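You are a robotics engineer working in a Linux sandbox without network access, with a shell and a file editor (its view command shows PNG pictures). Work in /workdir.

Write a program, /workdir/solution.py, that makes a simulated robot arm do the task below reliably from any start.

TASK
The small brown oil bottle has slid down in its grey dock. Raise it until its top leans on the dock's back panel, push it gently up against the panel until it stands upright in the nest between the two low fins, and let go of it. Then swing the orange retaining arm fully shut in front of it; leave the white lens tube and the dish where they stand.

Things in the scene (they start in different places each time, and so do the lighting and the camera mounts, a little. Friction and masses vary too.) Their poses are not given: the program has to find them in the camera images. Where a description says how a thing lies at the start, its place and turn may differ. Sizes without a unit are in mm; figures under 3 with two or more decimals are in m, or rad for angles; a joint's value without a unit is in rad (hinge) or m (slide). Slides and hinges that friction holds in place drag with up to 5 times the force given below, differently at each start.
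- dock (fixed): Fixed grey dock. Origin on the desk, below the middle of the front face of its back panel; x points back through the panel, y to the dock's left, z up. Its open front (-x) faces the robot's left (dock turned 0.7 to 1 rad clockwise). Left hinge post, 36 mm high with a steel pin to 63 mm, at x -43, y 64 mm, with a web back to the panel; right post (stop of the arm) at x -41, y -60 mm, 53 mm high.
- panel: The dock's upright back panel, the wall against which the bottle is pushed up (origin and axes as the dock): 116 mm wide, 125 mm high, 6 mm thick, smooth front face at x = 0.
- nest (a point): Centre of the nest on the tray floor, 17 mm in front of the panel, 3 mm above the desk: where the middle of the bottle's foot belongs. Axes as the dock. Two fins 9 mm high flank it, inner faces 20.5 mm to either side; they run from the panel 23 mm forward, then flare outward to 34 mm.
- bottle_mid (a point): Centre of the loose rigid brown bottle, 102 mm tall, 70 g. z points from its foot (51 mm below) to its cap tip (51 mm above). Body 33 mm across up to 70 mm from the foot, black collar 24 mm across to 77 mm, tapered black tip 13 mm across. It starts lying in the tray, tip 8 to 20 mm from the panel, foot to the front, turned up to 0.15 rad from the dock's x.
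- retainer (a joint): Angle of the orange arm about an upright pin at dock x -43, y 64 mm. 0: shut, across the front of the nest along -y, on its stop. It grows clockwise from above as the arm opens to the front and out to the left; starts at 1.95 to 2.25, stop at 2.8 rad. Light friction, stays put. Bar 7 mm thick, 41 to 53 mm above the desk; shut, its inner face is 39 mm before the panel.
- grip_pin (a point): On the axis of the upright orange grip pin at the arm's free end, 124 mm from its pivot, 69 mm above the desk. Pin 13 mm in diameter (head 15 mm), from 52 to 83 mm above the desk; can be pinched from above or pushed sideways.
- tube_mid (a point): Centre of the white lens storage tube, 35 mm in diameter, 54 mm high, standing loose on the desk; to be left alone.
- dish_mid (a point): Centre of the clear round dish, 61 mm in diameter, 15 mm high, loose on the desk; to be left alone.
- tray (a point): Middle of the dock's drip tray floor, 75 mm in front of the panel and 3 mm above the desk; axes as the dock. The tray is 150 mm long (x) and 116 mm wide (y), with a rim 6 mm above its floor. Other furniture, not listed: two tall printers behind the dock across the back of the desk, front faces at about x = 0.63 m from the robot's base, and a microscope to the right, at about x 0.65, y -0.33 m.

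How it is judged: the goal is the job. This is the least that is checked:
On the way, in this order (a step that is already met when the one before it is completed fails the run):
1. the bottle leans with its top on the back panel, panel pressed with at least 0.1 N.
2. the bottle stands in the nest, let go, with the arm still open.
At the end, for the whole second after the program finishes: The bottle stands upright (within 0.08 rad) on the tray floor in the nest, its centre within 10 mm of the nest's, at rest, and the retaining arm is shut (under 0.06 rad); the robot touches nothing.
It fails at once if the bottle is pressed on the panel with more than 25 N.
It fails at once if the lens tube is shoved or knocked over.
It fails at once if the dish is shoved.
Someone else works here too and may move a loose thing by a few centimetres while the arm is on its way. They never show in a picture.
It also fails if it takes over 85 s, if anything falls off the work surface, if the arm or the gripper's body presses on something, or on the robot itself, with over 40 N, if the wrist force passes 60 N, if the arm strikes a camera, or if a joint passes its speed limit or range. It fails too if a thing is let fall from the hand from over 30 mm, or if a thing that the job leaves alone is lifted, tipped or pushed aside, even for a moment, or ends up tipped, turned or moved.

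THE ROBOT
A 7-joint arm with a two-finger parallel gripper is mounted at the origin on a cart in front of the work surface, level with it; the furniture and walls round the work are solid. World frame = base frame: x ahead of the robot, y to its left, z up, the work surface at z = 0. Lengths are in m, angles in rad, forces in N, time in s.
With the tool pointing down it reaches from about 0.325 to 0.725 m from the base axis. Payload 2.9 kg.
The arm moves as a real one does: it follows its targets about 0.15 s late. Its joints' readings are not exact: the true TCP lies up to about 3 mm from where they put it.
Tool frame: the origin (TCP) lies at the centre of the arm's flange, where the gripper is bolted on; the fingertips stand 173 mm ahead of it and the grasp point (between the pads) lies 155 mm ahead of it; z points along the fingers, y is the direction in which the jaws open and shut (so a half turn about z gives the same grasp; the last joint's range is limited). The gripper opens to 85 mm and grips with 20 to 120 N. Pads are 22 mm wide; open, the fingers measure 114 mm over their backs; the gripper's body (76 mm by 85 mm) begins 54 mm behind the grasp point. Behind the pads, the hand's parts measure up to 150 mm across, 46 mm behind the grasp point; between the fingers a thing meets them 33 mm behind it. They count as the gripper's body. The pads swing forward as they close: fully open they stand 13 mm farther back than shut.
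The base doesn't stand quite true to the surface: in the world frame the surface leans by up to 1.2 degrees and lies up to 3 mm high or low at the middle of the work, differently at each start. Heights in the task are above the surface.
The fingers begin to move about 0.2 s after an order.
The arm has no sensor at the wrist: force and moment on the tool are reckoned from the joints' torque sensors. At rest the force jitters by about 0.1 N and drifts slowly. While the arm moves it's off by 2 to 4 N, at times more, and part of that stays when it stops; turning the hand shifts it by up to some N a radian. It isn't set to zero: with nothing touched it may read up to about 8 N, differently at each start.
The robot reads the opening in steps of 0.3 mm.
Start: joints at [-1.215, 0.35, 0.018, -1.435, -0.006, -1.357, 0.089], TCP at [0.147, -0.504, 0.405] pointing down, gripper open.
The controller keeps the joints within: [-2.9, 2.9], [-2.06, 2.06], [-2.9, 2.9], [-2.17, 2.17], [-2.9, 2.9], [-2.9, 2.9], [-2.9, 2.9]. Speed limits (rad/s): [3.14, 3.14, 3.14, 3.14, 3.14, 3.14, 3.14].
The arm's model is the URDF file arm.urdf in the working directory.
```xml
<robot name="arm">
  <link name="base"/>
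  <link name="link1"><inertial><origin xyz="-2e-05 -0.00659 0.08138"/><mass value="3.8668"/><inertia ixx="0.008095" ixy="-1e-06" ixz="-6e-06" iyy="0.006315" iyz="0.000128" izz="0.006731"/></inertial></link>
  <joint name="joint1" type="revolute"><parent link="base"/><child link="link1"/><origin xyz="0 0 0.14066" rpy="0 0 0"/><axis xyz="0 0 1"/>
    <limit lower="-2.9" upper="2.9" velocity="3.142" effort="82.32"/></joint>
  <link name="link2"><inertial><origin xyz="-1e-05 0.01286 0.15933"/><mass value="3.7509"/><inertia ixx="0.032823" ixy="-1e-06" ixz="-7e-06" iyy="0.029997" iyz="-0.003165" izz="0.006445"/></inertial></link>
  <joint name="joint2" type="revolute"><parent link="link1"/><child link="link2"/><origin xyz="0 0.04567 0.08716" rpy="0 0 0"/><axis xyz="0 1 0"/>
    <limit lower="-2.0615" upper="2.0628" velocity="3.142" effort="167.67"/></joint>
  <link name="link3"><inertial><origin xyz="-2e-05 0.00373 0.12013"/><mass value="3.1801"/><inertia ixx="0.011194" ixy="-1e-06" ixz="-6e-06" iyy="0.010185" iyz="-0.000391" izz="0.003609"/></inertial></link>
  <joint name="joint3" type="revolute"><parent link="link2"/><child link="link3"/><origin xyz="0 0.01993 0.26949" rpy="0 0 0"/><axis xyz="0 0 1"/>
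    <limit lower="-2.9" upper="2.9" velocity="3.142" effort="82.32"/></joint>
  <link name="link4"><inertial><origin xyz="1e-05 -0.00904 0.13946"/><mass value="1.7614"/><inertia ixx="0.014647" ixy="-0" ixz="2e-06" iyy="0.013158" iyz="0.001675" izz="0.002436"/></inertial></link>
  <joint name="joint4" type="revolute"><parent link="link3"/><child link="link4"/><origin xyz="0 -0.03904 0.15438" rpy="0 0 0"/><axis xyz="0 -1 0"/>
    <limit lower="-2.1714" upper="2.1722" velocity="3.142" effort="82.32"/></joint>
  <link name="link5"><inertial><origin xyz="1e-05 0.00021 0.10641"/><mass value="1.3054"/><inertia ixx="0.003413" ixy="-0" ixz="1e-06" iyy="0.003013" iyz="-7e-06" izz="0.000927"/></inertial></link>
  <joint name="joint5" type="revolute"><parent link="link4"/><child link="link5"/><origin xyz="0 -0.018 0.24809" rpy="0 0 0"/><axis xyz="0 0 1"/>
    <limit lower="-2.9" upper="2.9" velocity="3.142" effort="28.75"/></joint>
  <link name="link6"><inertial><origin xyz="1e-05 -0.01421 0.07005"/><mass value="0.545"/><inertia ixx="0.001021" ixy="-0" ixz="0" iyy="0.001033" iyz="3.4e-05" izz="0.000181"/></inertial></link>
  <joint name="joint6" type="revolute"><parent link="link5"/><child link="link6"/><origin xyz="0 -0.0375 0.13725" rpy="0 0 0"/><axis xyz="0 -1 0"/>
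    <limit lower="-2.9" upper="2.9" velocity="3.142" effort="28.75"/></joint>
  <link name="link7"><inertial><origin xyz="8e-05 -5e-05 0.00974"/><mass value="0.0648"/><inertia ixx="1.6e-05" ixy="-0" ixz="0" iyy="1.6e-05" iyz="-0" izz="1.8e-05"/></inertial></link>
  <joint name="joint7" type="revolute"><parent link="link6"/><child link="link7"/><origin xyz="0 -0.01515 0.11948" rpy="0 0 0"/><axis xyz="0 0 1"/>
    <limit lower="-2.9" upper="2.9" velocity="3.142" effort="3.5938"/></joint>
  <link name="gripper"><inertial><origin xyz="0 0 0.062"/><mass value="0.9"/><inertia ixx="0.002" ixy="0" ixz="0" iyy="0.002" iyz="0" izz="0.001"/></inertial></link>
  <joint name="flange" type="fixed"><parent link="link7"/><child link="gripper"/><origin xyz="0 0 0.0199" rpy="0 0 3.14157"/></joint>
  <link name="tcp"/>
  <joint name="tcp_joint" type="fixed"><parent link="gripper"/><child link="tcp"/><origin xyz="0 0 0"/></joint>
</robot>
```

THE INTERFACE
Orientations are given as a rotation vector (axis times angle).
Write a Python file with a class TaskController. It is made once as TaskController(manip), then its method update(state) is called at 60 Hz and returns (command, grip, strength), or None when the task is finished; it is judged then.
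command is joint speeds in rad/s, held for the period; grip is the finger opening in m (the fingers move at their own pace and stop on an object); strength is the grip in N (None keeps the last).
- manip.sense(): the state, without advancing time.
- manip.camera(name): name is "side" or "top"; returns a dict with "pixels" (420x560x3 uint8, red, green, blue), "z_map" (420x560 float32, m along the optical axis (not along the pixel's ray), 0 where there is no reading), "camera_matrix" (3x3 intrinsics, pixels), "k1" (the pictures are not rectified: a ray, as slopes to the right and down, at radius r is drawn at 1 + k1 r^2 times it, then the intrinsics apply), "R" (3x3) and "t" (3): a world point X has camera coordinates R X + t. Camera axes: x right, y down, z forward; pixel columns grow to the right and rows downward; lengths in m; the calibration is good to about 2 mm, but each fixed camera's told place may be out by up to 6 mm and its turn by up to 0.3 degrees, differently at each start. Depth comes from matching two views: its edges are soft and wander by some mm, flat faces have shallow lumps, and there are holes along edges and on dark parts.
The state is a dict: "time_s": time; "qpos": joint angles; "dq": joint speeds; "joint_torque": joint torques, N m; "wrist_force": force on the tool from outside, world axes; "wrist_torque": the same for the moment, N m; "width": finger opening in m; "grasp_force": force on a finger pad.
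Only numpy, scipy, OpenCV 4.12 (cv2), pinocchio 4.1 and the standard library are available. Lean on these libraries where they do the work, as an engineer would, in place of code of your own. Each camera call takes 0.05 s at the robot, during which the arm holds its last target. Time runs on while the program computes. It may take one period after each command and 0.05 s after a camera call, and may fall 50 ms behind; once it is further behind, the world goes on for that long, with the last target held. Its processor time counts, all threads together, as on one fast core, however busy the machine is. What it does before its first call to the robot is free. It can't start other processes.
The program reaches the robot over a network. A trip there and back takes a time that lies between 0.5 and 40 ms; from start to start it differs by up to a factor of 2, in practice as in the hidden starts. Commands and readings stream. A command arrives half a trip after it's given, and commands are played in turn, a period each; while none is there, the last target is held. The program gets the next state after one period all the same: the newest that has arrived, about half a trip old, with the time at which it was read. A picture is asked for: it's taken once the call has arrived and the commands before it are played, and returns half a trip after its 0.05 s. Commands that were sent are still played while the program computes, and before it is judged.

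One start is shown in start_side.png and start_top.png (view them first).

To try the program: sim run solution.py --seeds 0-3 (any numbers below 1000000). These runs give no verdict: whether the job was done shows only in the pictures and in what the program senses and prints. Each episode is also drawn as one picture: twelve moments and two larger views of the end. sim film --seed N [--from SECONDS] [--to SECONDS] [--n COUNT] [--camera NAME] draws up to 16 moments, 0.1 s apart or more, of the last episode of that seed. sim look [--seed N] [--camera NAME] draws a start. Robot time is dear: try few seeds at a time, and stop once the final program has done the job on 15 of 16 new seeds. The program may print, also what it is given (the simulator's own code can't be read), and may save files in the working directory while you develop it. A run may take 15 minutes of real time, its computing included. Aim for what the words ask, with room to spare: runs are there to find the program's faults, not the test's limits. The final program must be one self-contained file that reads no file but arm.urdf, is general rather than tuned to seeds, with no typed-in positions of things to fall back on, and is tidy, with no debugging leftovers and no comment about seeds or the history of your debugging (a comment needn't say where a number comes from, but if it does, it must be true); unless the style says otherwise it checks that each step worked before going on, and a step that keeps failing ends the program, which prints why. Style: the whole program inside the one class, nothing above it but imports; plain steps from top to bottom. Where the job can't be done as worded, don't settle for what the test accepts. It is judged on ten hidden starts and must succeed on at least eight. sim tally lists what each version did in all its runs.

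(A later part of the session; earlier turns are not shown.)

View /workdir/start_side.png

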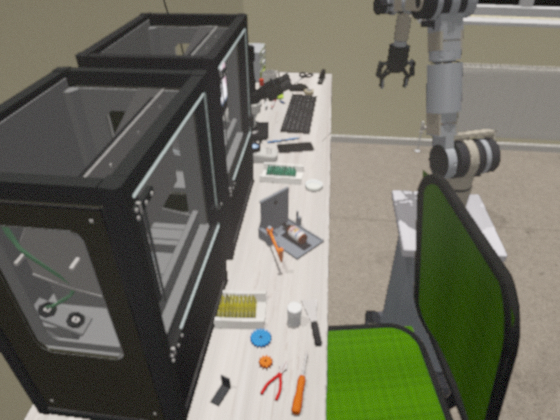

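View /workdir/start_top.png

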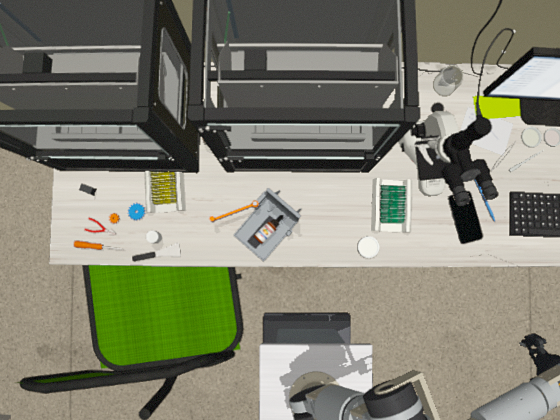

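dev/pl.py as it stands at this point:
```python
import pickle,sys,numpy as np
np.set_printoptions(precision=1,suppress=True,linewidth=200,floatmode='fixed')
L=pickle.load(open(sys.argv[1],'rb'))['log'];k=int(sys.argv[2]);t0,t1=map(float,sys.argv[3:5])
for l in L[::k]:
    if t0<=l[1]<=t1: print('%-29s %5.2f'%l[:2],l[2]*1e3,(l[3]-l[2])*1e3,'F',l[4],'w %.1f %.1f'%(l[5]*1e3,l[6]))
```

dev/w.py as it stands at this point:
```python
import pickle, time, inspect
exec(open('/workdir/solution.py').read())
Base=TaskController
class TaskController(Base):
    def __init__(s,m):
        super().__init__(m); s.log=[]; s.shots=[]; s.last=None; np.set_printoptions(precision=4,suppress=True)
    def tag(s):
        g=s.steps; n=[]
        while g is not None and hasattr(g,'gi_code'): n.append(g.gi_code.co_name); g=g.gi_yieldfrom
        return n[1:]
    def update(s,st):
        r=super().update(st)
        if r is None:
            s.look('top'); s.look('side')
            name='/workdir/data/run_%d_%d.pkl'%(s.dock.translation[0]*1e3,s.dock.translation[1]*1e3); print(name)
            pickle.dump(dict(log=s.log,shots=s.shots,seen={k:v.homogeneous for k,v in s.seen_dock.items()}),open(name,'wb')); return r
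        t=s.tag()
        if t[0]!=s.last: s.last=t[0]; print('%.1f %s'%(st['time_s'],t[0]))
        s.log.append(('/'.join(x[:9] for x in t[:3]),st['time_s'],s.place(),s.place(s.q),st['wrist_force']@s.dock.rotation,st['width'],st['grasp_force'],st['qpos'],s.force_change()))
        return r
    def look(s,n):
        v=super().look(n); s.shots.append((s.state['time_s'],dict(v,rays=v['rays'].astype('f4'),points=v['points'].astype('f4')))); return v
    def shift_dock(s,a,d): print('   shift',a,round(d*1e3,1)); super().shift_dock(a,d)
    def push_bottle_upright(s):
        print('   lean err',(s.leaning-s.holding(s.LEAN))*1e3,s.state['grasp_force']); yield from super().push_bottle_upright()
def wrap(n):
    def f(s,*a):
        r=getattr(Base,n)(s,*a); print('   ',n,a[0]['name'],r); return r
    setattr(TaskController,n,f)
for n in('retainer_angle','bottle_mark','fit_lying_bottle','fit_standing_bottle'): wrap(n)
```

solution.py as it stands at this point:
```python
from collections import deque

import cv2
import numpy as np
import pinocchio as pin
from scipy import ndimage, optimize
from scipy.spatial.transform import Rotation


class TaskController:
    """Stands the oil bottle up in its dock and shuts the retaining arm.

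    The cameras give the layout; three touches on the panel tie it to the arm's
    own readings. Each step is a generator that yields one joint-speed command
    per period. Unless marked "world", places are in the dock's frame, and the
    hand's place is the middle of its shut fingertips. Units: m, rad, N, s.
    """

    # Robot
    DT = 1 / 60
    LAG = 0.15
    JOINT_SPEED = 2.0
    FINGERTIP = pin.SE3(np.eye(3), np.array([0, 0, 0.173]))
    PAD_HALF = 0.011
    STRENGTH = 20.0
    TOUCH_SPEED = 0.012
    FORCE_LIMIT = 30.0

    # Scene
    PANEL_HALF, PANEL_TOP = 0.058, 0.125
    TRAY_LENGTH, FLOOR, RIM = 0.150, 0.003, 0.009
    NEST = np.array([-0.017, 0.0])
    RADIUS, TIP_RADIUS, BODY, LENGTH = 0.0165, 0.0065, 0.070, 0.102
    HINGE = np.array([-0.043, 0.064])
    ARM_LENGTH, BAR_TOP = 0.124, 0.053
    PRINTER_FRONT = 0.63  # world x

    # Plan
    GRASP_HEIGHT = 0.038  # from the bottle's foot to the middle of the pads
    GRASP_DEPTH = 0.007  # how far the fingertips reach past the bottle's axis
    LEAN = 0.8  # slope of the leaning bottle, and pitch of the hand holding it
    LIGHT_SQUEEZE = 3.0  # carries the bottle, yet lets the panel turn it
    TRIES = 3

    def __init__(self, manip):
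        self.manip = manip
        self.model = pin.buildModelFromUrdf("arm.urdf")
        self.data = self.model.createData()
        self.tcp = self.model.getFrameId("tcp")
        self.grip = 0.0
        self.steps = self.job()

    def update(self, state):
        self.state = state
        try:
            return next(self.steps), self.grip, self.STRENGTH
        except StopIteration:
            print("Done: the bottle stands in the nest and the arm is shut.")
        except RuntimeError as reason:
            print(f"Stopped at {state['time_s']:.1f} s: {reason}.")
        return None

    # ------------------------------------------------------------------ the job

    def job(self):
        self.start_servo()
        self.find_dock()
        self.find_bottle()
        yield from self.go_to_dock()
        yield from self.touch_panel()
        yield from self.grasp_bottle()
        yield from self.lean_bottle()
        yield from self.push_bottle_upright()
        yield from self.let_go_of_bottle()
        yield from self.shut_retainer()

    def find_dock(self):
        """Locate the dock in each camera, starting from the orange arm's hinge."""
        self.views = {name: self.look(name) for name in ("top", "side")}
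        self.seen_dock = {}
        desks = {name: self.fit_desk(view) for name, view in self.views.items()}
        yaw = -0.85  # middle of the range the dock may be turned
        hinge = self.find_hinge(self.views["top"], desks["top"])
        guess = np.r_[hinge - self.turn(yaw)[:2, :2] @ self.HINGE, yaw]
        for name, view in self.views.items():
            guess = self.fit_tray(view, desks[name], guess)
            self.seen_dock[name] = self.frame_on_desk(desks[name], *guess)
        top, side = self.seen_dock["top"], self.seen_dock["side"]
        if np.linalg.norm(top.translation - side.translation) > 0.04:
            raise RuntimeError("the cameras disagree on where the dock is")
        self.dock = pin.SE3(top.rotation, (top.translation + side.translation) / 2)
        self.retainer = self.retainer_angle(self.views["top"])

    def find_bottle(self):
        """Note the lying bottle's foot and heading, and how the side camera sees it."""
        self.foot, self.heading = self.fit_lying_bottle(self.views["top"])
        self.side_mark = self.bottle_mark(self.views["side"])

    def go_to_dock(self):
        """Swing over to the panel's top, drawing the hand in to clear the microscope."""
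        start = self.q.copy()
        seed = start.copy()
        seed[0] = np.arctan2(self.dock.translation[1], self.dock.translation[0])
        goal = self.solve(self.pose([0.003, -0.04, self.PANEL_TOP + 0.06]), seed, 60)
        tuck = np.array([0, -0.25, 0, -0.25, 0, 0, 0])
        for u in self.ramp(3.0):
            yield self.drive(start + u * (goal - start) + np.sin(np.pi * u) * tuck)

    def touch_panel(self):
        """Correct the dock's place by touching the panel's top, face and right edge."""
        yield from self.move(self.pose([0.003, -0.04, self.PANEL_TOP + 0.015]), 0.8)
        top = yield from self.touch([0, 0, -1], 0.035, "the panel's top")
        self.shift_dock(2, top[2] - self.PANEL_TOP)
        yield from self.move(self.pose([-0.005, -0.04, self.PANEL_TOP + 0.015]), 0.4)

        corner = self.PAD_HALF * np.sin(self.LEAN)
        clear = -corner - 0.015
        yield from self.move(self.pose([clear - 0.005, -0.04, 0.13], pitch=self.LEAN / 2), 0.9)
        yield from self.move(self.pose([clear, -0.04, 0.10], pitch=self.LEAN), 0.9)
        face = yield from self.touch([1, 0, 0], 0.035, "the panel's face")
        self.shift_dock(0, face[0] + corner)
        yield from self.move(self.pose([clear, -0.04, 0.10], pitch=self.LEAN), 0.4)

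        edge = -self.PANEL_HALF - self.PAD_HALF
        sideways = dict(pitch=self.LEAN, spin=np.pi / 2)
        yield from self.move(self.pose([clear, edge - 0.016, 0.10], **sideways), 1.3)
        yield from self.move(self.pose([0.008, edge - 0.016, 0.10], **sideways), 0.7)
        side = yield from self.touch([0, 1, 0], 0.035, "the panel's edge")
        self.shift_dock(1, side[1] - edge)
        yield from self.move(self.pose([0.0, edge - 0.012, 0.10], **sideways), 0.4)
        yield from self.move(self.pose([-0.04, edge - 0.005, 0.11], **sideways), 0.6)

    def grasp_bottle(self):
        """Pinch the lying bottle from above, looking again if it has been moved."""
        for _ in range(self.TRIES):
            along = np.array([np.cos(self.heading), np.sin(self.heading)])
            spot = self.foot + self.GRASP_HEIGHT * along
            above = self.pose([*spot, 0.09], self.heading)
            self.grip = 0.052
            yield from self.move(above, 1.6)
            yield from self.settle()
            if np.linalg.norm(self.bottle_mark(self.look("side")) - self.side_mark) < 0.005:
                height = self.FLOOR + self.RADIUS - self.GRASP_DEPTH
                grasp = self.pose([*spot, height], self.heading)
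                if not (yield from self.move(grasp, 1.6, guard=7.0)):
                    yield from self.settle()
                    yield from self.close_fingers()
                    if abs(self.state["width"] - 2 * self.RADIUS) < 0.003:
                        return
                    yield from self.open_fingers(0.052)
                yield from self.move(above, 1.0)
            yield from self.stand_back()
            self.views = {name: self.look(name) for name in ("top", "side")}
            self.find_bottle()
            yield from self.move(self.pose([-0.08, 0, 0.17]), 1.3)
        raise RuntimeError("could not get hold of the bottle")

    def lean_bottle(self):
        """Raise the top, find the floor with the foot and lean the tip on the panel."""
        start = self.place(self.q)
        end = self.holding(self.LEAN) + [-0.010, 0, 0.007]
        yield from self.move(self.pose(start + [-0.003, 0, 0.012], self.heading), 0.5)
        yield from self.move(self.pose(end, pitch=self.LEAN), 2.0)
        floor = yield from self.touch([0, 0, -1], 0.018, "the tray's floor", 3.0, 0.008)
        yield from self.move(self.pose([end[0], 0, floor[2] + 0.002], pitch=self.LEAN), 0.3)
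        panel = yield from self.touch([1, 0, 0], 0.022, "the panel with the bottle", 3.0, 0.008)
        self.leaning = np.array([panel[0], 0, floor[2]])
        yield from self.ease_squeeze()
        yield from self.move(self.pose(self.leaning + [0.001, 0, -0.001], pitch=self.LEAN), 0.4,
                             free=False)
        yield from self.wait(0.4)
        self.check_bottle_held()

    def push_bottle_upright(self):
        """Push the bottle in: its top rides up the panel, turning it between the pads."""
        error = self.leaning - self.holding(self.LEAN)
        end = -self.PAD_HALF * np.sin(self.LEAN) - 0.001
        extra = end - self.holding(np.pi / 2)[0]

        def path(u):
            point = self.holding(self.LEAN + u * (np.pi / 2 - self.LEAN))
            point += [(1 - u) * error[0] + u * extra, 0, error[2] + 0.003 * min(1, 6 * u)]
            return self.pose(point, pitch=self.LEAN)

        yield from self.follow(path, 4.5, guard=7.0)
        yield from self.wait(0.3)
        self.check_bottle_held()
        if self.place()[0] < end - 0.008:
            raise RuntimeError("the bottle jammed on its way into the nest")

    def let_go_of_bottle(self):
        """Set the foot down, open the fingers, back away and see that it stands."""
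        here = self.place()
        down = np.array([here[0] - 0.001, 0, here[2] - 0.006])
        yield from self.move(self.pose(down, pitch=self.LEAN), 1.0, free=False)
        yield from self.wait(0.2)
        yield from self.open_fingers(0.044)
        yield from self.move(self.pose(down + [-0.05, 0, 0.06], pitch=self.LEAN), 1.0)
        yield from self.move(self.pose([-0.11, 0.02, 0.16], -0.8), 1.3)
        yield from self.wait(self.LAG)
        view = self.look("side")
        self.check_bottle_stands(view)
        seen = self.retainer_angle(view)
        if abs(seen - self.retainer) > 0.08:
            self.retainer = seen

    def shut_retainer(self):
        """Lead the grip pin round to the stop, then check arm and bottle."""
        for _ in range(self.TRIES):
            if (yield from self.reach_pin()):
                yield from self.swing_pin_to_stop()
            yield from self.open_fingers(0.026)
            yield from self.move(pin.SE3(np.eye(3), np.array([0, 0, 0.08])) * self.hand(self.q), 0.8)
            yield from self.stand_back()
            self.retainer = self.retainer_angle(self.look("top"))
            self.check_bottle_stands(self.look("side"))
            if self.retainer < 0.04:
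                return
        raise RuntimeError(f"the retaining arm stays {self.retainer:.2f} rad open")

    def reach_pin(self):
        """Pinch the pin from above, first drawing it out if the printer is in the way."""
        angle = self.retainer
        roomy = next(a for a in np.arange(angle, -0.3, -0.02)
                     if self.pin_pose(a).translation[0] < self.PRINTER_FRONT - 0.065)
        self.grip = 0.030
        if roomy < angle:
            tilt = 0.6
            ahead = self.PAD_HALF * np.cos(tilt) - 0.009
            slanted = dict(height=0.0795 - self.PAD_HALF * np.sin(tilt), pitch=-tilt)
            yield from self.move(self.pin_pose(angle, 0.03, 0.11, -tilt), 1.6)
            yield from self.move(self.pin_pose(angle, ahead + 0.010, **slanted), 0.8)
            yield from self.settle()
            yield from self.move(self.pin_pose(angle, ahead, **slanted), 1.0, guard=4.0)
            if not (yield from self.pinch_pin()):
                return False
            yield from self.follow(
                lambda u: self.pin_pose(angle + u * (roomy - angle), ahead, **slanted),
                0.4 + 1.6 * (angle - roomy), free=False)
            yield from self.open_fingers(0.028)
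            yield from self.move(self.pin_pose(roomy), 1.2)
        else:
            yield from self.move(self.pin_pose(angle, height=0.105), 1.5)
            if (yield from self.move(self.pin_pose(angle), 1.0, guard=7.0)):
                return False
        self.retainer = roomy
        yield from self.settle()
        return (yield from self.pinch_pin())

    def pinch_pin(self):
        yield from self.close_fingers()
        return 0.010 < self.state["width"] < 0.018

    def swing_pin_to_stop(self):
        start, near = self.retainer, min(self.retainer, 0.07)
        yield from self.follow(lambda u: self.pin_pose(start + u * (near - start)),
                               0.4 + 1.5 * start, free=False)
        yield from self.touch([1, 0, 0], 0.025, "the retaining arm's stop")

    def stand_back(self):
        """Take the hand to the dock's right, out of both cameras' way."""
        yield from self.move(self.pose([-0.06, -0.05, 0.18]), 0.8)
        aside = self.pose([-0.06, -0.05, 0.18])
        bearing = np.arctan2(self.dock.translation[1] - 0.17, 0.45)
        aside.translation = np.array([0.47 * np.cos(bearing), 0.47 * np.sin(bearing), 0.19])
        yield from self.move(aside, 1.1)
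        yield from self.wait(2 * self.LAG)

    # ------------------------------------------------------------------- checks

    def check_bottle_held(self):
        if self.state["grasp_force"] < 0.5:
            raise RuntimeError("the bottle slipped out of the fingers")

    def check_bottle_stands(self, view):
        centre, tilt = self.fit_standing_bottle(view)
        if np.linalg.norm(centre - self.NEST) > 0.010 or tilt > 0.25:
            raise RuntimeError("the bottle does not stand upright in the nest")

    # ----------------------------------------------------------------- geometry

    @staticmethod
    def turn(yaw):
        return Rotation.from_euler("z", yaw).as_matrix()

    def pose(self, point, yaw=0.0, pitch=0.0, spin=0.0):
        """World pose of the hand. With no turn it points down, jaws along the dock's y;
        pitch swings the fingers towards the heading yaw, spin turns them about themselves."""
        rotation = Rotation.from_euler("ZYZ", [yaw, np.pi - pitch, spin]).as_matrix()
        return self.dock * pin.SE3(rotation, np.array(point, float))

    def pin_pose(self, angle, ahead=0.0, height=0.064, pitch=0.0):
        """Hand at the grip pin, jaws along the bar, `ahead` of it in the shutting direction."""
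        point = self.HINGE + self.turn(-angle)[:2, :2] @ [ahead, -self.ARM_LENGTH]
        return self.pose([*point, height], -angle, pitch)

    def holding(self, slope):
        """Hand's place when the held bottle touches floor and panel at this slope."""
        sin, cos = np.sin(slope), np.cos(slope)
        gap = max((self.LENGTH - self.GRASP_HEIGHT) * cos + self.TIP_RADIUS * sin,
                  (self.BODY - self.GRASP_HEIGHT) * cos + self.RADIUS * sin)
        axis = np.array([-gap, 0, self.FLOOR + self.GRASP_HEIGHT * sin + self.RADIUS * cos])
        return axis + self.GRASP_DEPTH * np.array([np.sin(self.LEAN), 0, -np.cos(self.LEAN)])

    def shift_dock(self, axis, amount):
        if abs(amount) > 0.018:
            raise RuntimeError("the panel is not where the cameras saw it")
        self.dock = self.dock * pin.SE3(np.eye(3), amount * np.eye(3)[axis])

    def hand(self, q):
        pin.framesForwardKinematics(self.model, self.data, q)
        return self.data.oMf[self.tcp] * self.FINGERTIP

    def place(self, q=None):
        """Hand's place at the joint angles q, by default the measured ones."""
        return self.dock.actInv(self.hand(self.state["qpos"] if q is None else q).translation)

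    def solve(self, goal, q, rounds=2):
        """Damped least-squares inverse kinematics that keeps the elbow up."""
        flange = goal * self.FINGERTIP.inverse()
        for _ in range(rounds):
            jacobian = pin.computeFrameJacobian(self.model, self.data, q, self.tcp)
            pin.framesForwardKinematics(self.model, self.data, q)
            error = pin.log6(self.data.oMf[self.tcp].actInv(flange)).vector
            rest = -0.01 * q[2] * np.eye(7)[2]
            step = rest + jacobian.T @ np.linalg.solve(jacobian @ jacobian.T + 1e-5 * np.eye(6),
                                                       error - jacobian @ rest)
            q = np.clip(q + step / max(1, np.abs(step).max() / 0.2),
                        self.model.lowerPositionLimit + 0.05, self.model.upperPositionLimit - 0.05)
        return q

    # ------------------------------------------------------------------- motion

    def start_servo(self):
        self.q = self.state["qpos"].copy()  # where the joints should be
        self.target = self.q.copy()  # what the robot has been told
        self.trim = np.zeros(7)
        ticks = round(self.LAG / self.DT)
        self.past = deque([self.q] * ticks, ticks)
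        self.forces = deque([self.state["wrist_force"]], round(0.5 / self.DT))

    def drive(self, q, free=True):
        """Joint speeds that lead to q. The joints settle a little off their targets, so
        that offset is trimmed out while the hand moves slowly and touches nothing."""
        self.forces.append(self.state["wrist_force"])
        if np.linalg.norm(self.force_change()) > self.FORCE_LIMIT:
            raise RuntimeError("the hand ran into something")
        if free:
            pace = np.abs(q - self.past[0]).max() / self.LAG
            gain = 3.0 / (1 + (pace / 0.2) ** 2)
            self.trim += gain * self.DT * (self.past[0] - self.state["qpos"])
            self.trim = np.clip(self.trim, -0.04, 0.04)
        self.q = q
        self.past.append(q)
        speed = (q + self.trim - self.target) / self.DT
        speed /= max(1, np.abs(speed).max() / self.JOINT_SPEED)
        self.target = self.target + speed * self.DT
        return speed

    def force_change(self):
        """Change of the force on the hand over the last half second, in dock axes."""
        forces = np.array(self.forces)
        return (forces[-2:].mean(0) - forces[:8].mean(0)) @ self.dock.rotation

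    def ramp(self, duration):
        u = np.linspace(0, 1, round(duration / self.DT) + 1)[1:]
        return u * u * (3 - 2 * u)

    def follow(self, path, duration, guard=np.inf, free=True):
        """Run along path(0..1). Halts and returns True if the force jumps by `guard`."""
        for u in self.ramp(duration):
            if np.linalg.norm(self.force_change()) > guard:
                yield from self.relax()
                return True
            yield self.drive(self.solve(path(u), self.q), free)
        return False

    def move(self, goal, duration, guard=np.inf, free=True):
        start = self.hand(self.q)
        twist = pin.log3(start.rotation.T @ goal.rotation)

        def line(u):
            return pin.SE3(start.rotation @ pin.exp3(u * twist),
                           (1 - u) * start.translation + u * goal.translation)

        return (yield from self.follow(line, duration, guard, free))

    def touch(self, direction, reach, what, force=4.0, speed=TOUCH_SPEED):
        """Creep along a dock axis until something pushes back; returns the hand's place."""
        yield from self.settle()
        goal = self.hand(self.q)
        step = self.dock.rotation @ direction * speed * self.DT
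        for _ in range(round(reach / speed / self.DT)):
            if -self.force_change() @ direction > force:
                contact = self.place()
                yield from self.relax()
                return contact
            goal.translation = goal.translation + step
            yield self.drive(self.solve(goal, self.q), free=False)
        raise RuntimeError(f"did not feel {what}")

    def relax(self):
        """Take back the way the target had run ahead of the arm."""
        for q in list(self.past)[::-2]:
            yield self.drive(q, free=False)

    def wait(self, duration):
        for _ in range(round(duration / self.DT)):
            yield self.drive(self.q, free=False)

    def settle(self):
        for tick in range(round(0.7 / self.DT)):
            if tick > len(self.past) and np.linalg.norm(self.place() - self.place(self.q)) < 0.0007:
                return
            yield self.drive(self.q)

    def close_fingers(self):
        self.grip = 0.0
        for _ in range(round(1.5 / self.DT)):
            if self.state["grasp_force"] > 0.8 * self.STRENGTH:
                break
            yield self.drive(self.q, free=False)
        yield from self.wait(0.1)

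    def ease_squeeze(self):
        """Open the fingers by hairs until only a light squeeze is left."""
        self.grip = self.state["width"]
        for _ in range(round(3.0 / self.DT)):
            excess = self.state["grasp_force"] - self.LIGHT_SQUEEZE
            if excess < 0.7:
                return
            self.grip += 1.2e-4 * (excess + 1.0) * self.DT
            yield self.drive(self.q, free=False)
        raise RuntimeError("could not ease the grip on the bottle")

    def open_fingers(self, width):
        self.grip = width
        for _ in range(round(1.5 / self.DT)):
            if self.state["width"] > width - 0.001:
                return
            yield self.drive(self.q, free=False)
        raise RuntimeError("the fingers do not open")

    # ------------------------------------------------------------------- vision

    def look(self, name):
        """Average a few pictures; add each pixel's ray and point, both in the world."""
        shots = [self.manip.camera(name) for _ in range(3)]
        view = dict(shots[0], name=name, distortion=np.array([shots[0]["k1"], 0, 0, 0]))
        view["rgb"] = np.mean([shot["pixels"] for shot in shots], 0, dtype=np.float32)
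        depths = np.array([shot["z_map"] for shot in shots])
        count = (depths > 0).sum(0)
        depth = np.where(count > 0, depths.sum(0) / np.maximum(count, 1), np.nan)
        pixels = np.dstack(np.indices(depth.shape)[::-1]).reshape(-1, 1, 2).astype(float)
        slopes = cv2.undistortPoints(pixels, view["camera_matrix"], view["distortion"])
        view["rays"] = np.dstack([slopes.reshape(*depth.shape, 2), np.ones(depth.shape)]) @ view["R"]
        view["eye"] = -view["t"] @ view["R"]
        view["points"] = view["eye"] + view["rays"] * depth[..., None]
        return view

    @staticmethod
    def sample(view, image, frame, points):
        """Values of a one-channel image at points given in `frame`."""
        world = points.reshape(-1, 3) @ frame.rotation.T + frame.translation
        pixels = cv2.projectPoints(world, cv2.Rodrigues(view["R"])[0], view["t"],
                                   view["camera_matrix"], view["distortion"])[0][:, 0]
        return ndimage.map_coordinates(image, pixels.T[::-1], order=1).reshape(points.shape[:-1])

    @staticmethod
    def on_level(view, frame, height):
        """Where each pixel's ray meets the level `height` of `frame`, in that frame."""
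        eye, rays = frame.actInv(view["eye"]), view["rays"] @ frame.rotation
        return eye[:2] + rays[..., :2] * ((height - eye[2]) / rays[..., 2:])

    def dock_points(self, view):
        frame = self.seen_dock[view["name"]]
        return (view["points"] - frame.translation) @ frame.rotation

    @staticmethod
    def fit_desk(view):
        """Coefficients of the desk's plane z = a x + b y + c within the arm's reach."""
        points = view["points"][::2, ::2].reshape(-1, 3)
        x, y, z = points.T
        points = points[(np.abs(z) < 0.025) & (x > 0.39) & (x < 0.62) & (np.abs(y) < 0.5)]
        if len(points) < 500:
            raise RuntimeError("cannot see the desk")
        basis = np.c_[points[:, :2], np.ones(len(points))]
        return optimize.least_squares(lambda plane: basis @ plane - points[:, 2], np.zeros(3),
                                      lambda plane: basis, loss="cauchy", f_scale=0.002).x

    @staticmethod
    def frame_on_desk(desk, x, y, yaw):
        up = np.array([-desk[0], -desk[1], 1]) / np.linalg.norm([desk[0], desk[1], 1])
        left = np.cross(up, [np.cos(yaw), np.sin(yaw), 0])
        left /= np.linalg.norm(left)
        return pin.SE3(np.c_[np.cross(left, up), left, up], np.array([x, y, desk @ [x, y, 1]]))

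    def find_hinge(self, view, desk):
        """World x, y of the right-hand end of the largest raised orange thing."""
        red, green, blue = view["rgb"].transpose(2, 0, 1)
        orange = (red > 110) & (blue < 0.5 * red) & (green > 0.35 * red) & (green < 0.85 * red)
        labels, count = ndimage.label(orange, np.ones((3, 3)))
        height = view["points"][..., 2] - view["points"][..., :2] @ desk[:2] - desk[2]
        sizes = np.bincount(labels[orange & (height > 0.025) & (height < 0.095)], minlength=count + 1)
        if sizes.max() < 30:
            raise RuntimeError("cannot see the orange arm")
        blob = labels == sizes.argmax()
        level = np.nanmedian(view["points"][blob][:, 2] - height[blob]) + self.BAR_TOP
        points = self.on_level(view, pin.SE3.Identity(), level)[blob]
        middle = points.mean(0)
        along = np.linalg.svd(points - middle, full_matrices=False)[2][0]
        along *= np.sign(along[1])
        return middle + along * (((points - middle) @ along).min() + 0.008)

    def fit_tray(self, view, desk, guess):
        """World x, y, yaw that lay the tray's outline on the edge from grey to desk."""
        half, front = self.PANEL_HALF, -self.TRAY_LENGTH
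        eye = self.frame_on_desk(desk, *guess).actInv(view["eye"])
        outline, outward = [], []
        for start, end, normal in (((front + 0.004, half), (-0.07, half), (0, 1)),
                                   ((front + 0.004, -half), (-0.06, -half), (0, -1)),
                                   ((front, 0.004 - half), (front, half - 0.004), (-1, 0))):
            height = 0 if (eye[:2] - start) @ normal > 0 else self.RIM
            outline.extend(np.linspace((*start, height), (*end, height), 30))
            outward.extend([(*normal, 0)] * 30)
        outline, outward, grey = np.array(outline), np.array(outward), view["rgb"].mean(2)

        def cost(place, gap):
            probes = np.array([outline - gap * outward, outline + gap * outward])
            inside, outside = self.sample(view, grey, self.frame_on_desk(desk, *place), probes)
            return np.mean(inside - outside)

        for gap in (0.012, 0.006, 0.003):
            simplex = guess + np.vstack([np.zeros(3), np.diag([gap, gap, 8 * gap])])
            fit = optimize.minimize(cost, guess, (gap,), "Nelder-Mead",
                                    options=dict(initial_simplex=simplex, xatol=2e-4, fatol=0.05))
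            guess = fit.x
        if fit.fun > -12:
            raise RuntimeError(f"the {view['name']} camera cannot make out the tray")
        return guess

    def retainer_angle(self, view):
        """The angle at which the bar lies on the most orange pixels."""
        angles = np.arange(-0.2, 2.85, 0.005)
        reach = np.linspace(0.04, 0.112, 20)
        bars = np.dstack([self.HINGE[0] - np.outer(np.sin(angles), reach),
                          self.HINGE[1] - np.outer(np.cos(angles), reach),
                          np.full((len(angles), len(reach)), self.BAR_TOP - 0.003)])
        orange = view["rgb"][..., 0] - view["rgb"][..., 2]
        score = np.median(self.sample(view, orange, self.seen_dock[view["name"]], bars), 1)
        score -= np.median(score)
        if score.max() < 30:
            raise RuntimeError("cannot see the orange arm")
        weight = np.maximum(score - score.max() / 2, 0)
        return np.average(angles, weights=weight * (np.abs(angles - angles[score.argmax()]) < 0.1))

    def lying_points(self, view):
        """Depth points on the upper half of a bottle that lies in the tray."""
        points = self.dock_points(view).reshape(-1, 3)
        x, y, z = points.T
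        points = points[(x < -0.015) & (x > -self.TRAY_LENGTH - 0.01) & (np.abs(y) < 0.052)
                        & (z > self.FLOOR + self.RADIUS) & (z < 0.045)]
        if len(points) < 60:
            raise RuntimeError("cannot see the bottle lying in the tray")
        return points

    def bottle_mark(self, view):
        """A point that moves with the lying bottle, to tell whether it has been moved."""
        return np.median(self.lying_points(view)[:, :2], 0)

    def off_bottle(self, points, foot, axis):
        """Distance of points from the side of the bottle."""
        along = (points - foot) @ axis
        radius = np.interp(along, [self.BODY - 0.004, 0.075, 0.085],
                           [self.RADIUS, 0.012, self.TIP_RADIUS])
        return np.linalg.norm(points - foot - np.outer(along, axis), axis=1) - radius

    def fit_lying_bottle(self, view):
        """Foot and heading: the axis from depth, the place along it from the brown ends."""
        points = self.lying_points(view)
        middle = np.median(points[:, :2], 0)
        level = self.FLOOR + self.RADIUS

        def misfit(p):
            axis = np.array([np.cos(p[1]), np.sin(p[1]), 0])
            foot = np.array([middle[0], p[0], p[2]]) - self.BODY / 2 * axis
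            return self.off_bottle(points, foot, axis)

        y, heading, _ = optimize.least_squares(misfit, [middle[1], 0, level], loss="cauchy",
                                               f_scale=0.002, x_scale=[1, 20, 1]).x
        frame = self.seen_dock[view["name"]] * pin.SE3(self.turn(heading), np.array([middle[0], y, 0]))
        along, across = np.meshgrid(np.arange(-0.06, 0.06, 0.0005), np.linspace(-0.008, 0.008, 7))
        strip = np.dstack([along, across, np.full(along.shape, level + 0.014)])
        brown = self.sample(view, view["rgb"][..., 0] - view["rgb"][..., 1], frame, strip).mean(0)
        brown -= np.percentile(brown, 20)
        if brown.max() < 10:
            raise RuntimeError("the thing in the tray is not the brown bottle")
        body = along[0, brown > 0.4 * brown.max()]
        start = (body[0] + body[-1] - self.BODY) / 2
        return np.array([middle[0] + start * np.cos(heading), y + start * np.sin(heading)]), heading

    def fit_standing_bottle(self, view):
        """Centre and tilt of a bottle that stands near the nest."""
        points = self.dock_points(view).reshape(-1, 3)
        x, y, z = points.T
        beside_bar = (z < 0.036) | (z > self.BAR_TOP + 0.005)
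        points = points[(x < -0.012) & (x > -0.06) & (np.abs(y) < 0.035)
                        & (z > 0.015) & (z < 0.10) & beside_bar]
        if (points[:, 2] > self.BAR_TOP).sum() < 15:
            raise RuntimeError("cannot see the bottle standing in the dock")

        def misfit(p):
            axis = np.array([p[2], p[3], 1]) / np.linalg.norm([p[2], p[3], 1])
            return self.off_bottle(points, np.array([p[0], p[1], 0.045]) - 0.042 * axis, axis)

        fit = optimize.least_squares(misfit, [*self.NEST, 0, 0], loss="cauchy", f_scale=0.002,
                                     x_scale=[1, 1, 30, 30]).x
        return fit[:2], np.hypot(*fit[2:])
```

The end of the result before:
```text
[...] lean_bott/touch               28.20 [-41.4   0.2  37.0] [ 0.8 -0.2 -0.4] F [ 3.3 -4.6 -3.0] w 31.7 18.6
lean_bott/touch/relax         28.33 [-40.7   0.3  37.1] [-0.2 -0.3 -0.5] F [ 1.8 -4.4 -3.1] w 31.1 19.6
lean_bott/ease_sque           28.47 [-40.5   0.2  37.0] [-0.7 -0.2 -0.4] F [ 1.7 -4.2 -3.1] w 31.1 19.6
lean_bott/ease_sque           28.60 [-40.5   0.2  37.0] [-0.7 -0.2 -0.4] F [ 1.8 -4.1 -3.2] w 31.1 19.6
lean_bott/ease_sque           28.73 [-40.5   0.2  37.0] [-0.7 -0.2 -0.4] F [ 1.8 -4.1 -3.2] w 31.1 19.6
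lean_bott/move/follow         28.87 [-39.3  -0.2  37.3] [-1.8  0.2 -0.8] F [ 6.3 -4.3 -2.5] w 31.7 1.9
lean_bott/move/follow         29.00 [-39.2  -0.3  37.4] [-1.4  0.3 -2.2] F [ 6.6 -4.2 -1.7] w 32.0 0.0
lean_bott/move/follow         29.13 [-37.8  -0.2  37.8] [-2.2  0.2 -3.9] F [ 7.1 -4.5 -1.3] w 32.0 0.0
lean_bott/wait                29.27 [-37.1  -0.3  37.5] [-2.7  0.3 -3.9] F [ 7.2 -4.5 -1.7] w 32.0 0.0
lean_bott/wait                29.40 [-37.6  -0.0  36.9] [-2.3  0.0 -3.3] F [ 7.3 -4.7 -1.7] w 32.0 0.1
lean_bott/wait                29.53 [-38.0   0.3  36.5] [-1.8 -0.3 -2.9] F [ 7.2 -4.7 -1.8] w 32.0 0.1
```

```bash
cd /workdir; python3 - <<'E'
s=open('solution.py').read()
def rep(a,b,n=1):
    global s
    assert s.count(a)>=1,a
    s=s.replace(a,b)
rep("LIGHT_SQUEEZE = 3.0","LIGHT_SQUEEZE = 7.0")
rep("""        self.grip = 0.0
        self.steps""","""        self.grip = 0.0
        self.squeeze = None  # pad force to hold by adjusting the opening, if any
        self.steps""")
rep("""        self.q = q
        self.past""","""        if self.squeeze:
            excess = np.clip(self.state["grasp_force"] - self.squeeze, -7, 7)
            self.grip += 1e-4 * excess * self.DT
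        self.q = q
        self.past""")
rep("""        self.grip = self.state["width"]
        for _ in range(round(3.0 / self.DT)):
            excess = self.state["grasp_force"] - self.LIGHT_SQUEEZE
            if excess < 0.7:
                return
            self.grip += 1.2e-4 * (excess + 1.0) * self.DT
""","""        self.grip, self.squeeze = self.state["width"], self.LIGHT_SQUEEZE
        for _ in range(round(3.0 / self.DT)):
            if self.state["grasp_force"] < self.LIGHT_SQUEEZE + 3:
                return
""")
rep("        self.grip = width\n","        self.grip, self.squeeze = width, None\n")
rep("yield from self.move(above, 1.6)","yield from self.move(above, 1.9)")
rep('"the panel with the bottle", 3.0','"the panel with the bottle", 2.2')
open('solution.py','w').write(s)
s=open('dev/w.py').read()
rep("s.force_change()))","s.force_change(),s.target.copy(),s.q.copy()))")
open('dev/w.py','w').write(s)
E
sim run dev/w.py --seeds 0; python3 dev/pl.py data/run_52*.pkl 10 27 90
```

```text
seed 0: ran (49.08 s, 0.28 s of it while the program computed)
  peaks (forces smoothed over 0.04 s; joint_speed as a share of its limit): {'wrist_N': 34.08, 'joint_speed': 0.64}
  printed:
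        retainer_angle top 2.214380259022456
        fit_lying_bottle top (array([-0.1171,  0.0075]), np.float64(-0.0057199265990225305))
        bottle_mark side [-0.0842  0.013 ]
    0.0 go_to_dock
    3.5 touch_panel
       shift 2 5.1
       shift 0 4.9
       shift 1 -4.2
    15.6 grasp_bottle
        bottle_mark side [-0.0825  0.013 ]
    21.2 lean_bottle
       lean err [ 1.4732  0.     -2.2607] 4.030902173708455
    29.8 push_bottle_upright
    34.5 let_go_of_bottle
        fit_standing_bottle side (array([-0.0161, -0.0018]), np.float64(0.05176096238106955))
        retainer_angle side 2.2035811261530536
    38.5 shut_retainer
    Stopped at 47.3 s: the hand ran into something.
    /workdir/data/run_521_132.pkl
seed 0 drawn, picture: /workdir/pics/film_15_0.png
1 run
lean_bott/touch               27.07 [-50.4   0.0  37.2] [ 0.7 -0.0 -0.6] F [ 7.5 -4.8 -2.6] w 31.7 20.5
lean_bott/touch               27.23 [-49.1   0.0  37.2] [ 0.8 -0.0 -0.6] F [ 7.2 -4.5 -2.6] w 31.7 20.5
lean_bott/touch               27.40 [-47.8   0.0  37.2] [ 0.8 -0.0 -0.6] F [ 7.5 -4.2 -2.6] w 31.7 20.5
lean_bott/touch               27.57 [-46.5   0.0  37.2] [ 0.8 -0.0 -0.6] F [ 7.3 -4.2 -2.2] w 31.7 20.5
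lean_bott/touch               27.73 [-45.1   0.0  37.2] [ 0.8 -0.0 -0.6] F [ 7.1 -4.3 -2.5] w 31.7 20.5
lean_bott/touch               27.90 [-44.1   0.1  37.1] [ 1.0 -0.1 -0.5] F [ 6.1 -4.6 -2.6] w 31.7 20.5
lean_bott/touch               28.07 [-43.2   0.2  37.0] [ 1.5 -0.2 -0.4] F [ 5.2 -4.6 -2.9] w 31.7 20.4
lean_bott/ease_sque           28.23 [-42.1   0.2  37.0] [-0.3 -0.2 -0.3] F [ 4.2 -4.7 -3.3] w 31.7 20.4
lean_bott/ease_sque           28.40 [-42.1   0.2  37.0] [-0.2 -0.2 -0.4] F [ 4.4 -4.5 -2.8] w 31.7 20.3
lean_bott/ease_sque           28.57 [-42.1   0.2  37.0] [-0.3 -0.2 -0.4] F [ 4.5 -4.4 -2.8] w 31.7 20.4
lean_bott/ease_sque           28.73 [-42.0   0.2  37.0] [-0.3 -0.2 -0.4] F [ 4.9 -4.2 -3.0] w 32.0 14.0
lean_bott/ease_sque           28.90 [-42.0   0.2  37.0] [-0.4 -0.2 -0.4] F [ 5.1 -4.3 -3.0] w 32.0 12.0
lean_bott/move/follow         29.07 [-40.6  -0.4  37.7] [-1.6  0.4 -1.9] F [ 6.9 -4.3 -2.3] w 32.3 2.7
lean_bott/move/follow         29.23 [-40.7  -0.4  37.7] [-1.2  0.4 -3.6] F [ 6.8 -4.3 -2.5] w 32.3 2.3
lean_bott/wait                29.40 [-40.9   0.4  37.3] [-0.9 -0.4 -3.7] F [ 7.1 -4.4 -2.5] w 32.3 2.5
lean_bott/wait                29.57 [-41.0   0.3  36.6] [-0.8 -0.3 -3.0] F [ 7.1 -4.5 -2.5] w 32.0 3.2
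lean_bott/wait                29.73 [-40.9   0.2  36.1] [-0.8 -0.2 -2.5] F [ 6.7 -4.1 -1.2] w 32.0 4.0
push_bott/push_bott/follow    29.90 [-41.1   0.3  35.8] [-1.5 -0.3 -1.1] F [ 7.6 -4.4  1.1] w 32.0 4.5
push_bott/push_bott/follow    30.07 [-41.2   0.3  35.6] [-1.1 -0.3 -0.5] F [ 7.9 -4.2  4.2] w 32.0 4.7
push_bott/push_bott/follow    30.23 [-42.4  -0.3  33.7] [0.8 0.3 1.9] F [ 7.1 -4.4 -1.8] w 31.7 0.0
push_bott/push_bott/follow    30.40 [-43.2  -0.2  33.0] [2.5 0.2 3.3] F [ 7.2 -3.5 -1.7] w 31.7 0.2
push_bott/push_bott/follow    30.57 [-42.1  -0.5  33.3] [2.4 0.5 3.8] F [ 6.4 -3.4 -2.4] w 31.7 2.0
push_bott/push_bott/follow    30.73 [-39.6  -0.4  36.7] [1.2 0.4 1.4] F [ 5.8 -3.5 -2.3] w 31.7 4.1
push_bott/push_bott/follow    30.90 [-38.1   0.2  39.6] [ 1.3 -0.2 -0.5] F [ 5.6 -3.7 -1.9] w 31.4 5.6
push_bott/push_bott/follow    31.07 [-36.5   0.4  40.9] [ 1.4 -0.4 -1.4] F [ 5.5 -3.7 -2.2] w 31.4 6.5
push_bott/push_bott/follow    31.23 [-34.5  -0.1  41.0] [ 1.2  0.1 -1.3] F [ 5.5 -3.2 -2.3] w 31.4 6.9
push_bott/push_bott/follow    31.40 [-32.3  -0.6  41.0] [ 1.0  0.6 -1.0] F [ 5.7 -3.3 -2.1] w 31.4 7.1
push_bott/push_bott/follow    31.57 [-30.8  -0.1  40.2] [ 1.8  0.1 -0.1] F [ 5.3 -3.7 -2.2] w 31.4 7.1
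push_bott/push_bott/follow    31.73 [-28.9   0.2  40.0] [ 2.2 -0.2  0.3] F [ 5.6 -3.7 -2.0] w 31.4 7.2
push_bott/push_bott/follow    31.90 [-26.7   0.3  40.0] [ 2.4 -0.3  0.3] F [ 5.8 -3.5 -2.1] w 31.4 7.2
push_bott/push_bott/follow    32.07 [-24.3   0.3  40.1] [ 2.5 -0.3  0.1] F [ 5.5 -3.2 -2.1] w 31.4 7.3
push_bott/push_bott/follow    32.23 [-21.9   0.2  40.1] [ 2.6 -0.2  0.1] F [ 4.8 -3.4 -2.3] w 31.4 7.4
push_bott/push_bott/follow    32.40 [-19.7   0.2  39.9] [ 2.2 -0.2  0.0] F [ 3.8 -3.1 -2.4] w 31.4 7.6
push_bott/push_bott/follow    32.57 [-17.6   0.1  39.9] [ 1.2 -0.1 -0.2] F [ 2.6 -3.7 -2.4] w 31.4 7.9
push_bott/push_bott/follow    32.73 [-17.1   0.2  39.5] [ 1.9 -0.2 -0.1] F [ 0.8 -4.6 -1.4] w 31.4 8.2
push_bott/push_bott/follow    32.90 [-16.4   0.2  39.0] [ 2.3 -0.2  0.0] F [-0.5 -5.3 -1.8] w 31.4 8.4
push_bott/push_bott/follow    33.07 [-15.6   0.2  38.6] [ 2.5 -0.2  0.1] F [-1.7 -5.6 -2.3] w 31.4 8.6
push_bott/push_bott/follow    33.23 [-14.7   0.3  38.2] [ 2.7 -0.3  0.1] F [-2.8 -5.9 -3.0] w 31.4 9.0
push_bott/push_bott/follow    33.40 [-13.7   0.6  38.1] [ 2.5 -0.6 -0.2] F [-3.8 -5.1 -3.4] w 31.4 9.0
push_bott/push_bott/follow    33.57 [-12.6   0.9  38.2] [ 2.2 -0.9 -0.6] F [-4.4 -4.9 -4.2] w 31.7 8.2
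push_bott/push_bott/follow    33.73 [-11.7   1.0  38.1] [ 1.9 -1.0 -0.8] F [-5.7 -4.9 -4.3] w 31.7 7.5
push_bott/push_bott/follow    33.90 [-10.7   1.0  38.2] [ 1.4 -1.0 -1.2] F [-5.1 -5.3 -1.9] w 31.7 7.3
push_bott/push_bott/follow    34.07 [-9.2  1.0 38.6] [ 0.2 -1.0 -1.7] F [-5.7 -5.4 -0.9] w 31.7 7.5
push_bott/push_bott/follow    34.23 [-8.7  1.0 38.6] [-0.2 -1.0 -1.8] F [-5.7 -5.6  1.2] w 31.7 7.5
push_bott/push_bott/wait      34.40 [-8.6  1.0 38.5] [-0.3 -1.0 -1.7] F [-5.5 -5.1  1.4] w 31.7 7.2
let_go_of/move/follow         34.57 [-8.6  1.0 38.5] [-0.3 -1.0 -1.7] F [-5.5 -5.2  1.8] w 31.7 6.9
let_go_of/move/follow         34.73 [-8.6  1.1 38.4] [-0.4 -1.1 -2.0] F [-5.3 -5.1  1.6] w 31.7 6.8
let_go_of/move/follow         34.90 [-8.6  1.1 38.3] [-0.5 -1.1 -2.8] F [-5.1 -5.2  1.4] w 31.7 6.8
let_go_of/move/follow         35.07 [-8.6  1.3 38.0] [-0.7 -1.3 -3.5] F [-4.9 -4.6  1.6] w 31.7 6.8
let_go_of/move/follow         35.23 [-7.9  1.3 37.4] [-1.5 -1.3 -3.9] F [-3.5 -3.8  1.1] w 31.7 6.7
let_go_of/move/follow         35.40 [-7.8  1.2 36.6] [-1.8 -1.2 -3.8] F [-2.9 -4.2  0.9] w 31.7 6.7
let_go_of/wait                35.57 [-7.8  1.2 35.9] [-1.8 -1.2 -3.4] F [-2.5 -3.9  0.8] w 31.7 6.7
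let_go_of/wait                35.73 [-7.7  1.0 35.7] [-1.8 -1.0 -3.2] F [-2.6 -3.9  1.1] w 31.7 6.7
let_go_of/open_fing           35.90 [-7.8  1.0 35.6] [-1.8 -1.0 -3.1] F [-2.7 -4.1  1.1] w 31.7 6.7
let_go_of/move/follow         36.07 [-6.4  0.1 35.2] [-3.3 -0.1 -2.5] F [ 0.4 -4.7 -0.3] w 43.6 3.8
let_go_of/move/follow         36.23 [-6.4  0.1 35.1] [-8.4 -0.1  3.6] F [ 1.8 -4.7 -0.1] w 43.9 2.9
let_go_of/move/follow         36.40 [-7.3 -4.5 37.1] [-17.5   4.5  13.7] F [ 7.7 -4.2 -1.4] w 43.9 0.0
let_go_of/move/follow         36.57 [-15.6  -6.1  48.0] [-21.5   6.1  17.5] F [ 7.9 -4.4 -0.9] w 43.9 0.0
let_go_of/move/follow         36.73 [-36.2  -1.7  63.5] [-12.6   1.7  16.0] F [ 6.7 -4.5 -2.2] w 43.9 0.0
let_go_of/move/follow         36.90 [-51.6   0.0  78.2] [-5.6 -0.0 11.4] F [ 7.7 -2.8 -0.8] w 43.9 0.0
let_go_of/move/follow         37.07 [-58.3  -0.1  88.7] [-1.4  0.2  4.0] F [ 7.4 -3.3 -2.0] w 43.9 0.0
let_go_of/move/follow         37.23 [-60.8  -0.5  92.8] [-2.0  1.8  4.0] F [ 8.2 -4.0 -1.4] w 43.9 0.0
let_go_of/move/follow         37.40 [-64.9   0.8  97.7] [-4.4  3.1  7.9] F [ 8.2 -4.1 -1.8] w 43.9 0.0
let_go_of/move/follow         37.57 [-71.0   3.1 106.2] [-7.0  4.3 11.1] F [ 7.9 -4.8 -3.0] w 43.9 0.0
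let_go_of/move/follow         37.73 [-79.3   6.1 117.5] [-8.4  5.0 12.7] F [ 7.4 -6.4 -2.3] w 43.9 0.0
let_go_of/move/follow         37.90 [-88.7   9.7 130.1] [-8.2  5.1 12.4] F [ 6.6 -6.7 -3.5] w 43.9 0.0
let_go_of/move/follow         38.07 [-97.8  13.3 142.4] [-6.7  4.5 10.2] F [ 5.0 -6.8 -5.4] w 43.9 0.0
let_go_of/move/follow         38.23 [-105.4   15.5  152.7] [-3.8  4.2  6.1] F [ 7.3 -6.5 -5.2] w 43.9 0.0
let_go_of/wait                38.40 [-106.6   17.2  159.3] [-3.4  2.8  0.7] F [ 6.4 -6.5 -5.4] w 43.9 0.0
shut_reta/reach_pin/move      38.75 [-114.6   20.4  161.1] [ 4.3  0.7 -1.6] F [ 4.1 -5.9 -6.2] w 43.9 0.0
shut_reta/reach_pin/move      38.92 [-110.9   22.1  163.2] [-1.5  6.6 -7.3] F [ 4.9 -6.2 -5.8] w 41.6 0.0
shut_reta/reach_pin/move      39.08 [-111.9   29.1  160.5] [ -4.1  13.2 -10.9] F [ 2.5 -6.9 -5.0] w 30.0 0.0
shut_reta/reach_pin/move      39.25 [-115.4   42.7  154.3] [ -5.4  17.1 -12.8] F [ 2.5 -8.3 -5.7] w 30.0 0.0
shut_reta/reach_pin/move      39.42 [-120.3   61.1  146.3] [ -5.8  18.1 -13.8] F [ 1.9 -7.2 -5.6] w 30.0 0.0
shut_reta/reach_pin/move      39.58 [-125.5   80.5  137.4] [ -5.8  18.2 -14.0] F [-0.3 -6.5 -5.6] w 30.0 0.0
shut_reta/reach_pin/move      39.75 [-130.9   99.7  128.5] [ -5.3  16.4 -13.1] F [-1.4 -6.0 -5.1] w 30.0 0.0
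shut_reta/reach_pin/move      39.92 [-135.7  116.9  120.4] [ -4.1  12.7 -11.3] F [-2.9 -4.8 -5.6] w 30.0 0.0
shut_reta/reach_pin/move      40.08 [-139.5  130.3  114.0] [-2.4  7.1 -8.5] F [-3.2 -4.6 -7.0] w 30.0 0.0
shut_reta/reach_pin/move      40.25 [-141.6  137.8  110.2] [-0.6  0.6 -6.0] F [-2.9 -4.1 -6.2] w 30.0 0.0
shut_reta/reach_pin/move      40.42 [-142.3  138.7  105.9] [ 0.1 -0.3 -7.3] F [-3.4 -3.5 -5.4] w 30.0 0.0
shut_reta/reach_pin/move      40.58 [-143.4  141.4   99.3] [ 1.2 -3.0 -9.7] F [-4.3 -2.5 -4.9] w 30.0 0.0
shut_reta/reach_pin/move      40.75 [-142.3  139.6   87.6] [ 0.1 -1.2 -8.2] F [-4.6 -3.5 -5.1] w 30.0 0.0
shut_reta/reach_pin/move      40.92 [-141.5  137.9   76.8] [-0.7  0.5 -6.4] F [-4.8 -4.0 -4.9] w 30.0 0.0
shut_reta/reach_pin/move      41.08 [-141.5  137.4   68.2] [-0.7  1.0 -3.4] F [-4.7 -3.8 -5.2] w 30.0 0.0
shut_reta/reach_pin/settle    41.25 [-141.8  137.5   63.4] [-0.4  0.9  0.6] F [-3.8 -3.3 -5.8] w 30.0 0.0
shut_reta/reach_pin/settle    41.42 [-142.0  138.0   62.7] [-0.2  0.4  1.3] F [-3.7 -3.2 -5.6] w 30.0 0.0
shut_reta/reach_pin/settle    41.58 [-142.1  138.1   62.7] [-0.1  0.3  1.3] F [-3.8 -3.1 -5.6] w 30.0 0.0
shut_reta/reach_pin/settle    41.75 [-142.1  138.1   62.7] [-0.1  0.3  1.3] F [-4.0 -3.1 -5.7] w 30.0 0.0
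shut_reta/reach_pin/pinch_pin 41.92 [-142.1  138.1   62.7] [-0.1  0.3  1.3] F [-3.8 -3.2 -5.7] w 30.0 0.0
shut_reta/reach_pin/pinch_pin 42.08 [-142.1  138.0   62.7] [-0.1  0.4  1.3] F [-3.7 -2.9 -5.7] w 30.0 0.0
shut_reta/reach_pin/pinch_pin 42.25 [-144.8  138.8   62.9] [ 2.6 -0.4  1.1] F [-9.1 -2.4 -4.1] w 13.0 23.0
shut_reta/swing_pin/follow    42.42 [-144.4  139.1   63.1] [ 1.8 -1.3  0.9] F [-8.7  1.0 -6.2] w 13.0 22.9
shut_reta/swing_pin/follow    42.58 [-144.8  138.9   63.0] [ 0.0 -4.0  1.0] F [-5.1 -1.6 -4.6] w 13.0 22.9
shut_reta/swing_pin/follow    42.75 [-147.2  135.3   63.1] [-1.0 -5.7  0.9] F [-5.9 -0.3 -7.6] w 13.0 22.8
shut_reta/swing_pin/follow    42.92 [-150.9  129.5   63.3] [-1.7 -7.5  0.7] F [ -7.0  -0.2 -10.3] w 13.0 22.7
shut_reta/swing_pin/follow    43.08 [-155.3  121.7   63.3] [-2.0 -9.7  0.7] F [ -7.6  -1.4 -10.1] w 13.0 22.7
shut_reta/swing_pin/follow    43.25 [-159.9  111.7   63.3] [ -1.8 -11.7   0.7] F [ -7.9  -1.4 -10.6] w 13.0 22.7
shut_reta/swing_pin/follow    43.42 [-164.2   99.4   63.3] [ -0.8 -13.3   0.7] F [ -7.6  -3.4 -11.7] w 13.0 22.6
shut_reta/swing_pin/follow    43.58 [-167.5   85.3   63.2] [  0.6 -14.7   0.8] F [ -6.6  -4.5 -11.7] w 13.0 22.6
shut_reta/swing_pin/follow    43.75 [-169.1   69.5   63.2] [  2.5 -15.6   0.8] F [ -7.0  -6.1 -11.1] w 13.0 22.6
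shut_reta/swing_pin/follow    43.92 [-168.7   52.7   63.2] [  4.7 -15.9   0.8] F [ -3.8  -5.8 -12.6] w 13.0 22.6
shut_reta/swing_pin/follow    44.08 [-165.8   35.4   63.2] [  6.9 -15.5   0.8] F [ -3.3  -8.0 -13.1] w 13.0 22.5
shut_reta/swing_pin/follow    44.25 [-160.1   17.8   63.2] [  8.8 -14.1   0.8] F [ -1.5  -7.9 -13.6] w 13.0 22.5
shut_reta/swing_pin/follow    44.42 [-151.8    0.9   63.2] [ 10.1 -12.0   0.8] F [ -1.1  -8.2 -14.6] w 13.0 22.4
shut_reta/swing_pin/follow    44.58 [-141.5  -14.0   63.2] [ 11.2 -10.1   0.8] F [  1.0  -8.0 -15.0] w 13.0 22.4
shut_reta/swing_pin/follow    44.75 [-129.7  -26.6   63.2] [11.9 -8.3  0.8] F [  2.1  -7.6 -17.1] w 13.0 22.3
shut_reta/swing_pin/follow    44.92 [-117.2  -36.9   63.2] [12.3 -6.6  0.8] F [  3.7  -6.2 -17.3] w 13.0 22.3
shut_reta/swing_pin/follow    45.08 [-104.1  -45.1   63.2] [11.9 -4.8  0.8] F [  6.3  -5.4 -18.9] w 13.0 22.2
shut_reta/swing_pin/follow    45.25 [-91.3 -51.0  63.3] [11.0 -3.2  0.7] F [  6.8  -3.4 -20.4] w 13.0 22.2
shut_reta/swing_pin/follow    45.42 [-79.6 -55.0  63.3] [ 9.6 -2.0  0.7] F [  7.1  -2.2 -20.7] w 13.0 22.1
shut_reta/swing_pin/follow    45.58 [-69.6 -57.5  63.3] [ 8.0 -1.1  0.7] F [  7.6  -0.6 -21.1] w 13.0 22.1
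shut_reta/swing_pin/follow    45.75 [-62.3 -58.7  63.4] [ 6.7 -0.6  0.6] F [  7.5   2.5 -23.4] w 13.0 22.0
shut_reta/swing_pin/follow    45.92 [-57.1 -59.4  63.5] [ 4.9 -0.3  0.5] F [  7.5   7.4 -27.1] w 13.0 21.9
shut_reta/swing_pin/touch     46.08 [-54.0 -59.6  63.8] [ 2.3 -0.1  0.2] F [  7.9  10.3 -33.4] w 13.0 21.7
shut_reta/swing_pin/touch     46.25 [-52.4 -59.6  63.9] [ 0.8 -0.1  0.1] F [  7.4  10.3 -36.6] w 13.0 21.6
shut_reta/swing_pin/touch     46.42 [-50.9 -59.6  63.8] [ 1.2 -0.1  0.2] F [  6.7   6.5 -34.0] w 13.0 21.6
shut_reta/swing_pin/touch     46.58 [-49.3 -59.6  63.8] [ 1.6 -0.1  0.2] F [  6.7   6.9 -33.8] w 13.0 21.6
shut_reta/swing_pin/touch     46.75 [-47.6 -59.7  63.8] [ 1.9 -0.0  0.2] F [  6.3   6.7 -33.5] w 13.0 21.6
shut_reta/swing_pin/touch     46.92 [-47.0 -59.7  63.8] [ 3.3 -0.0  0.2] F [  3.3   6.2 -31.5] w 13.0 21.7
shut_reta/open_fing           47.08 [-46.9 -59.7  63.7] [ 2.2 -0.0  0.3] F [  0.5   5.5 -30.0] w 13.0 21.8
shut_reta/open_fing           47.25 [-46.9 -59.7  63.7] [ 2.2 -0.0  0.3] F [  0.8   5.5 -30.1] w 13.0 21.8
```

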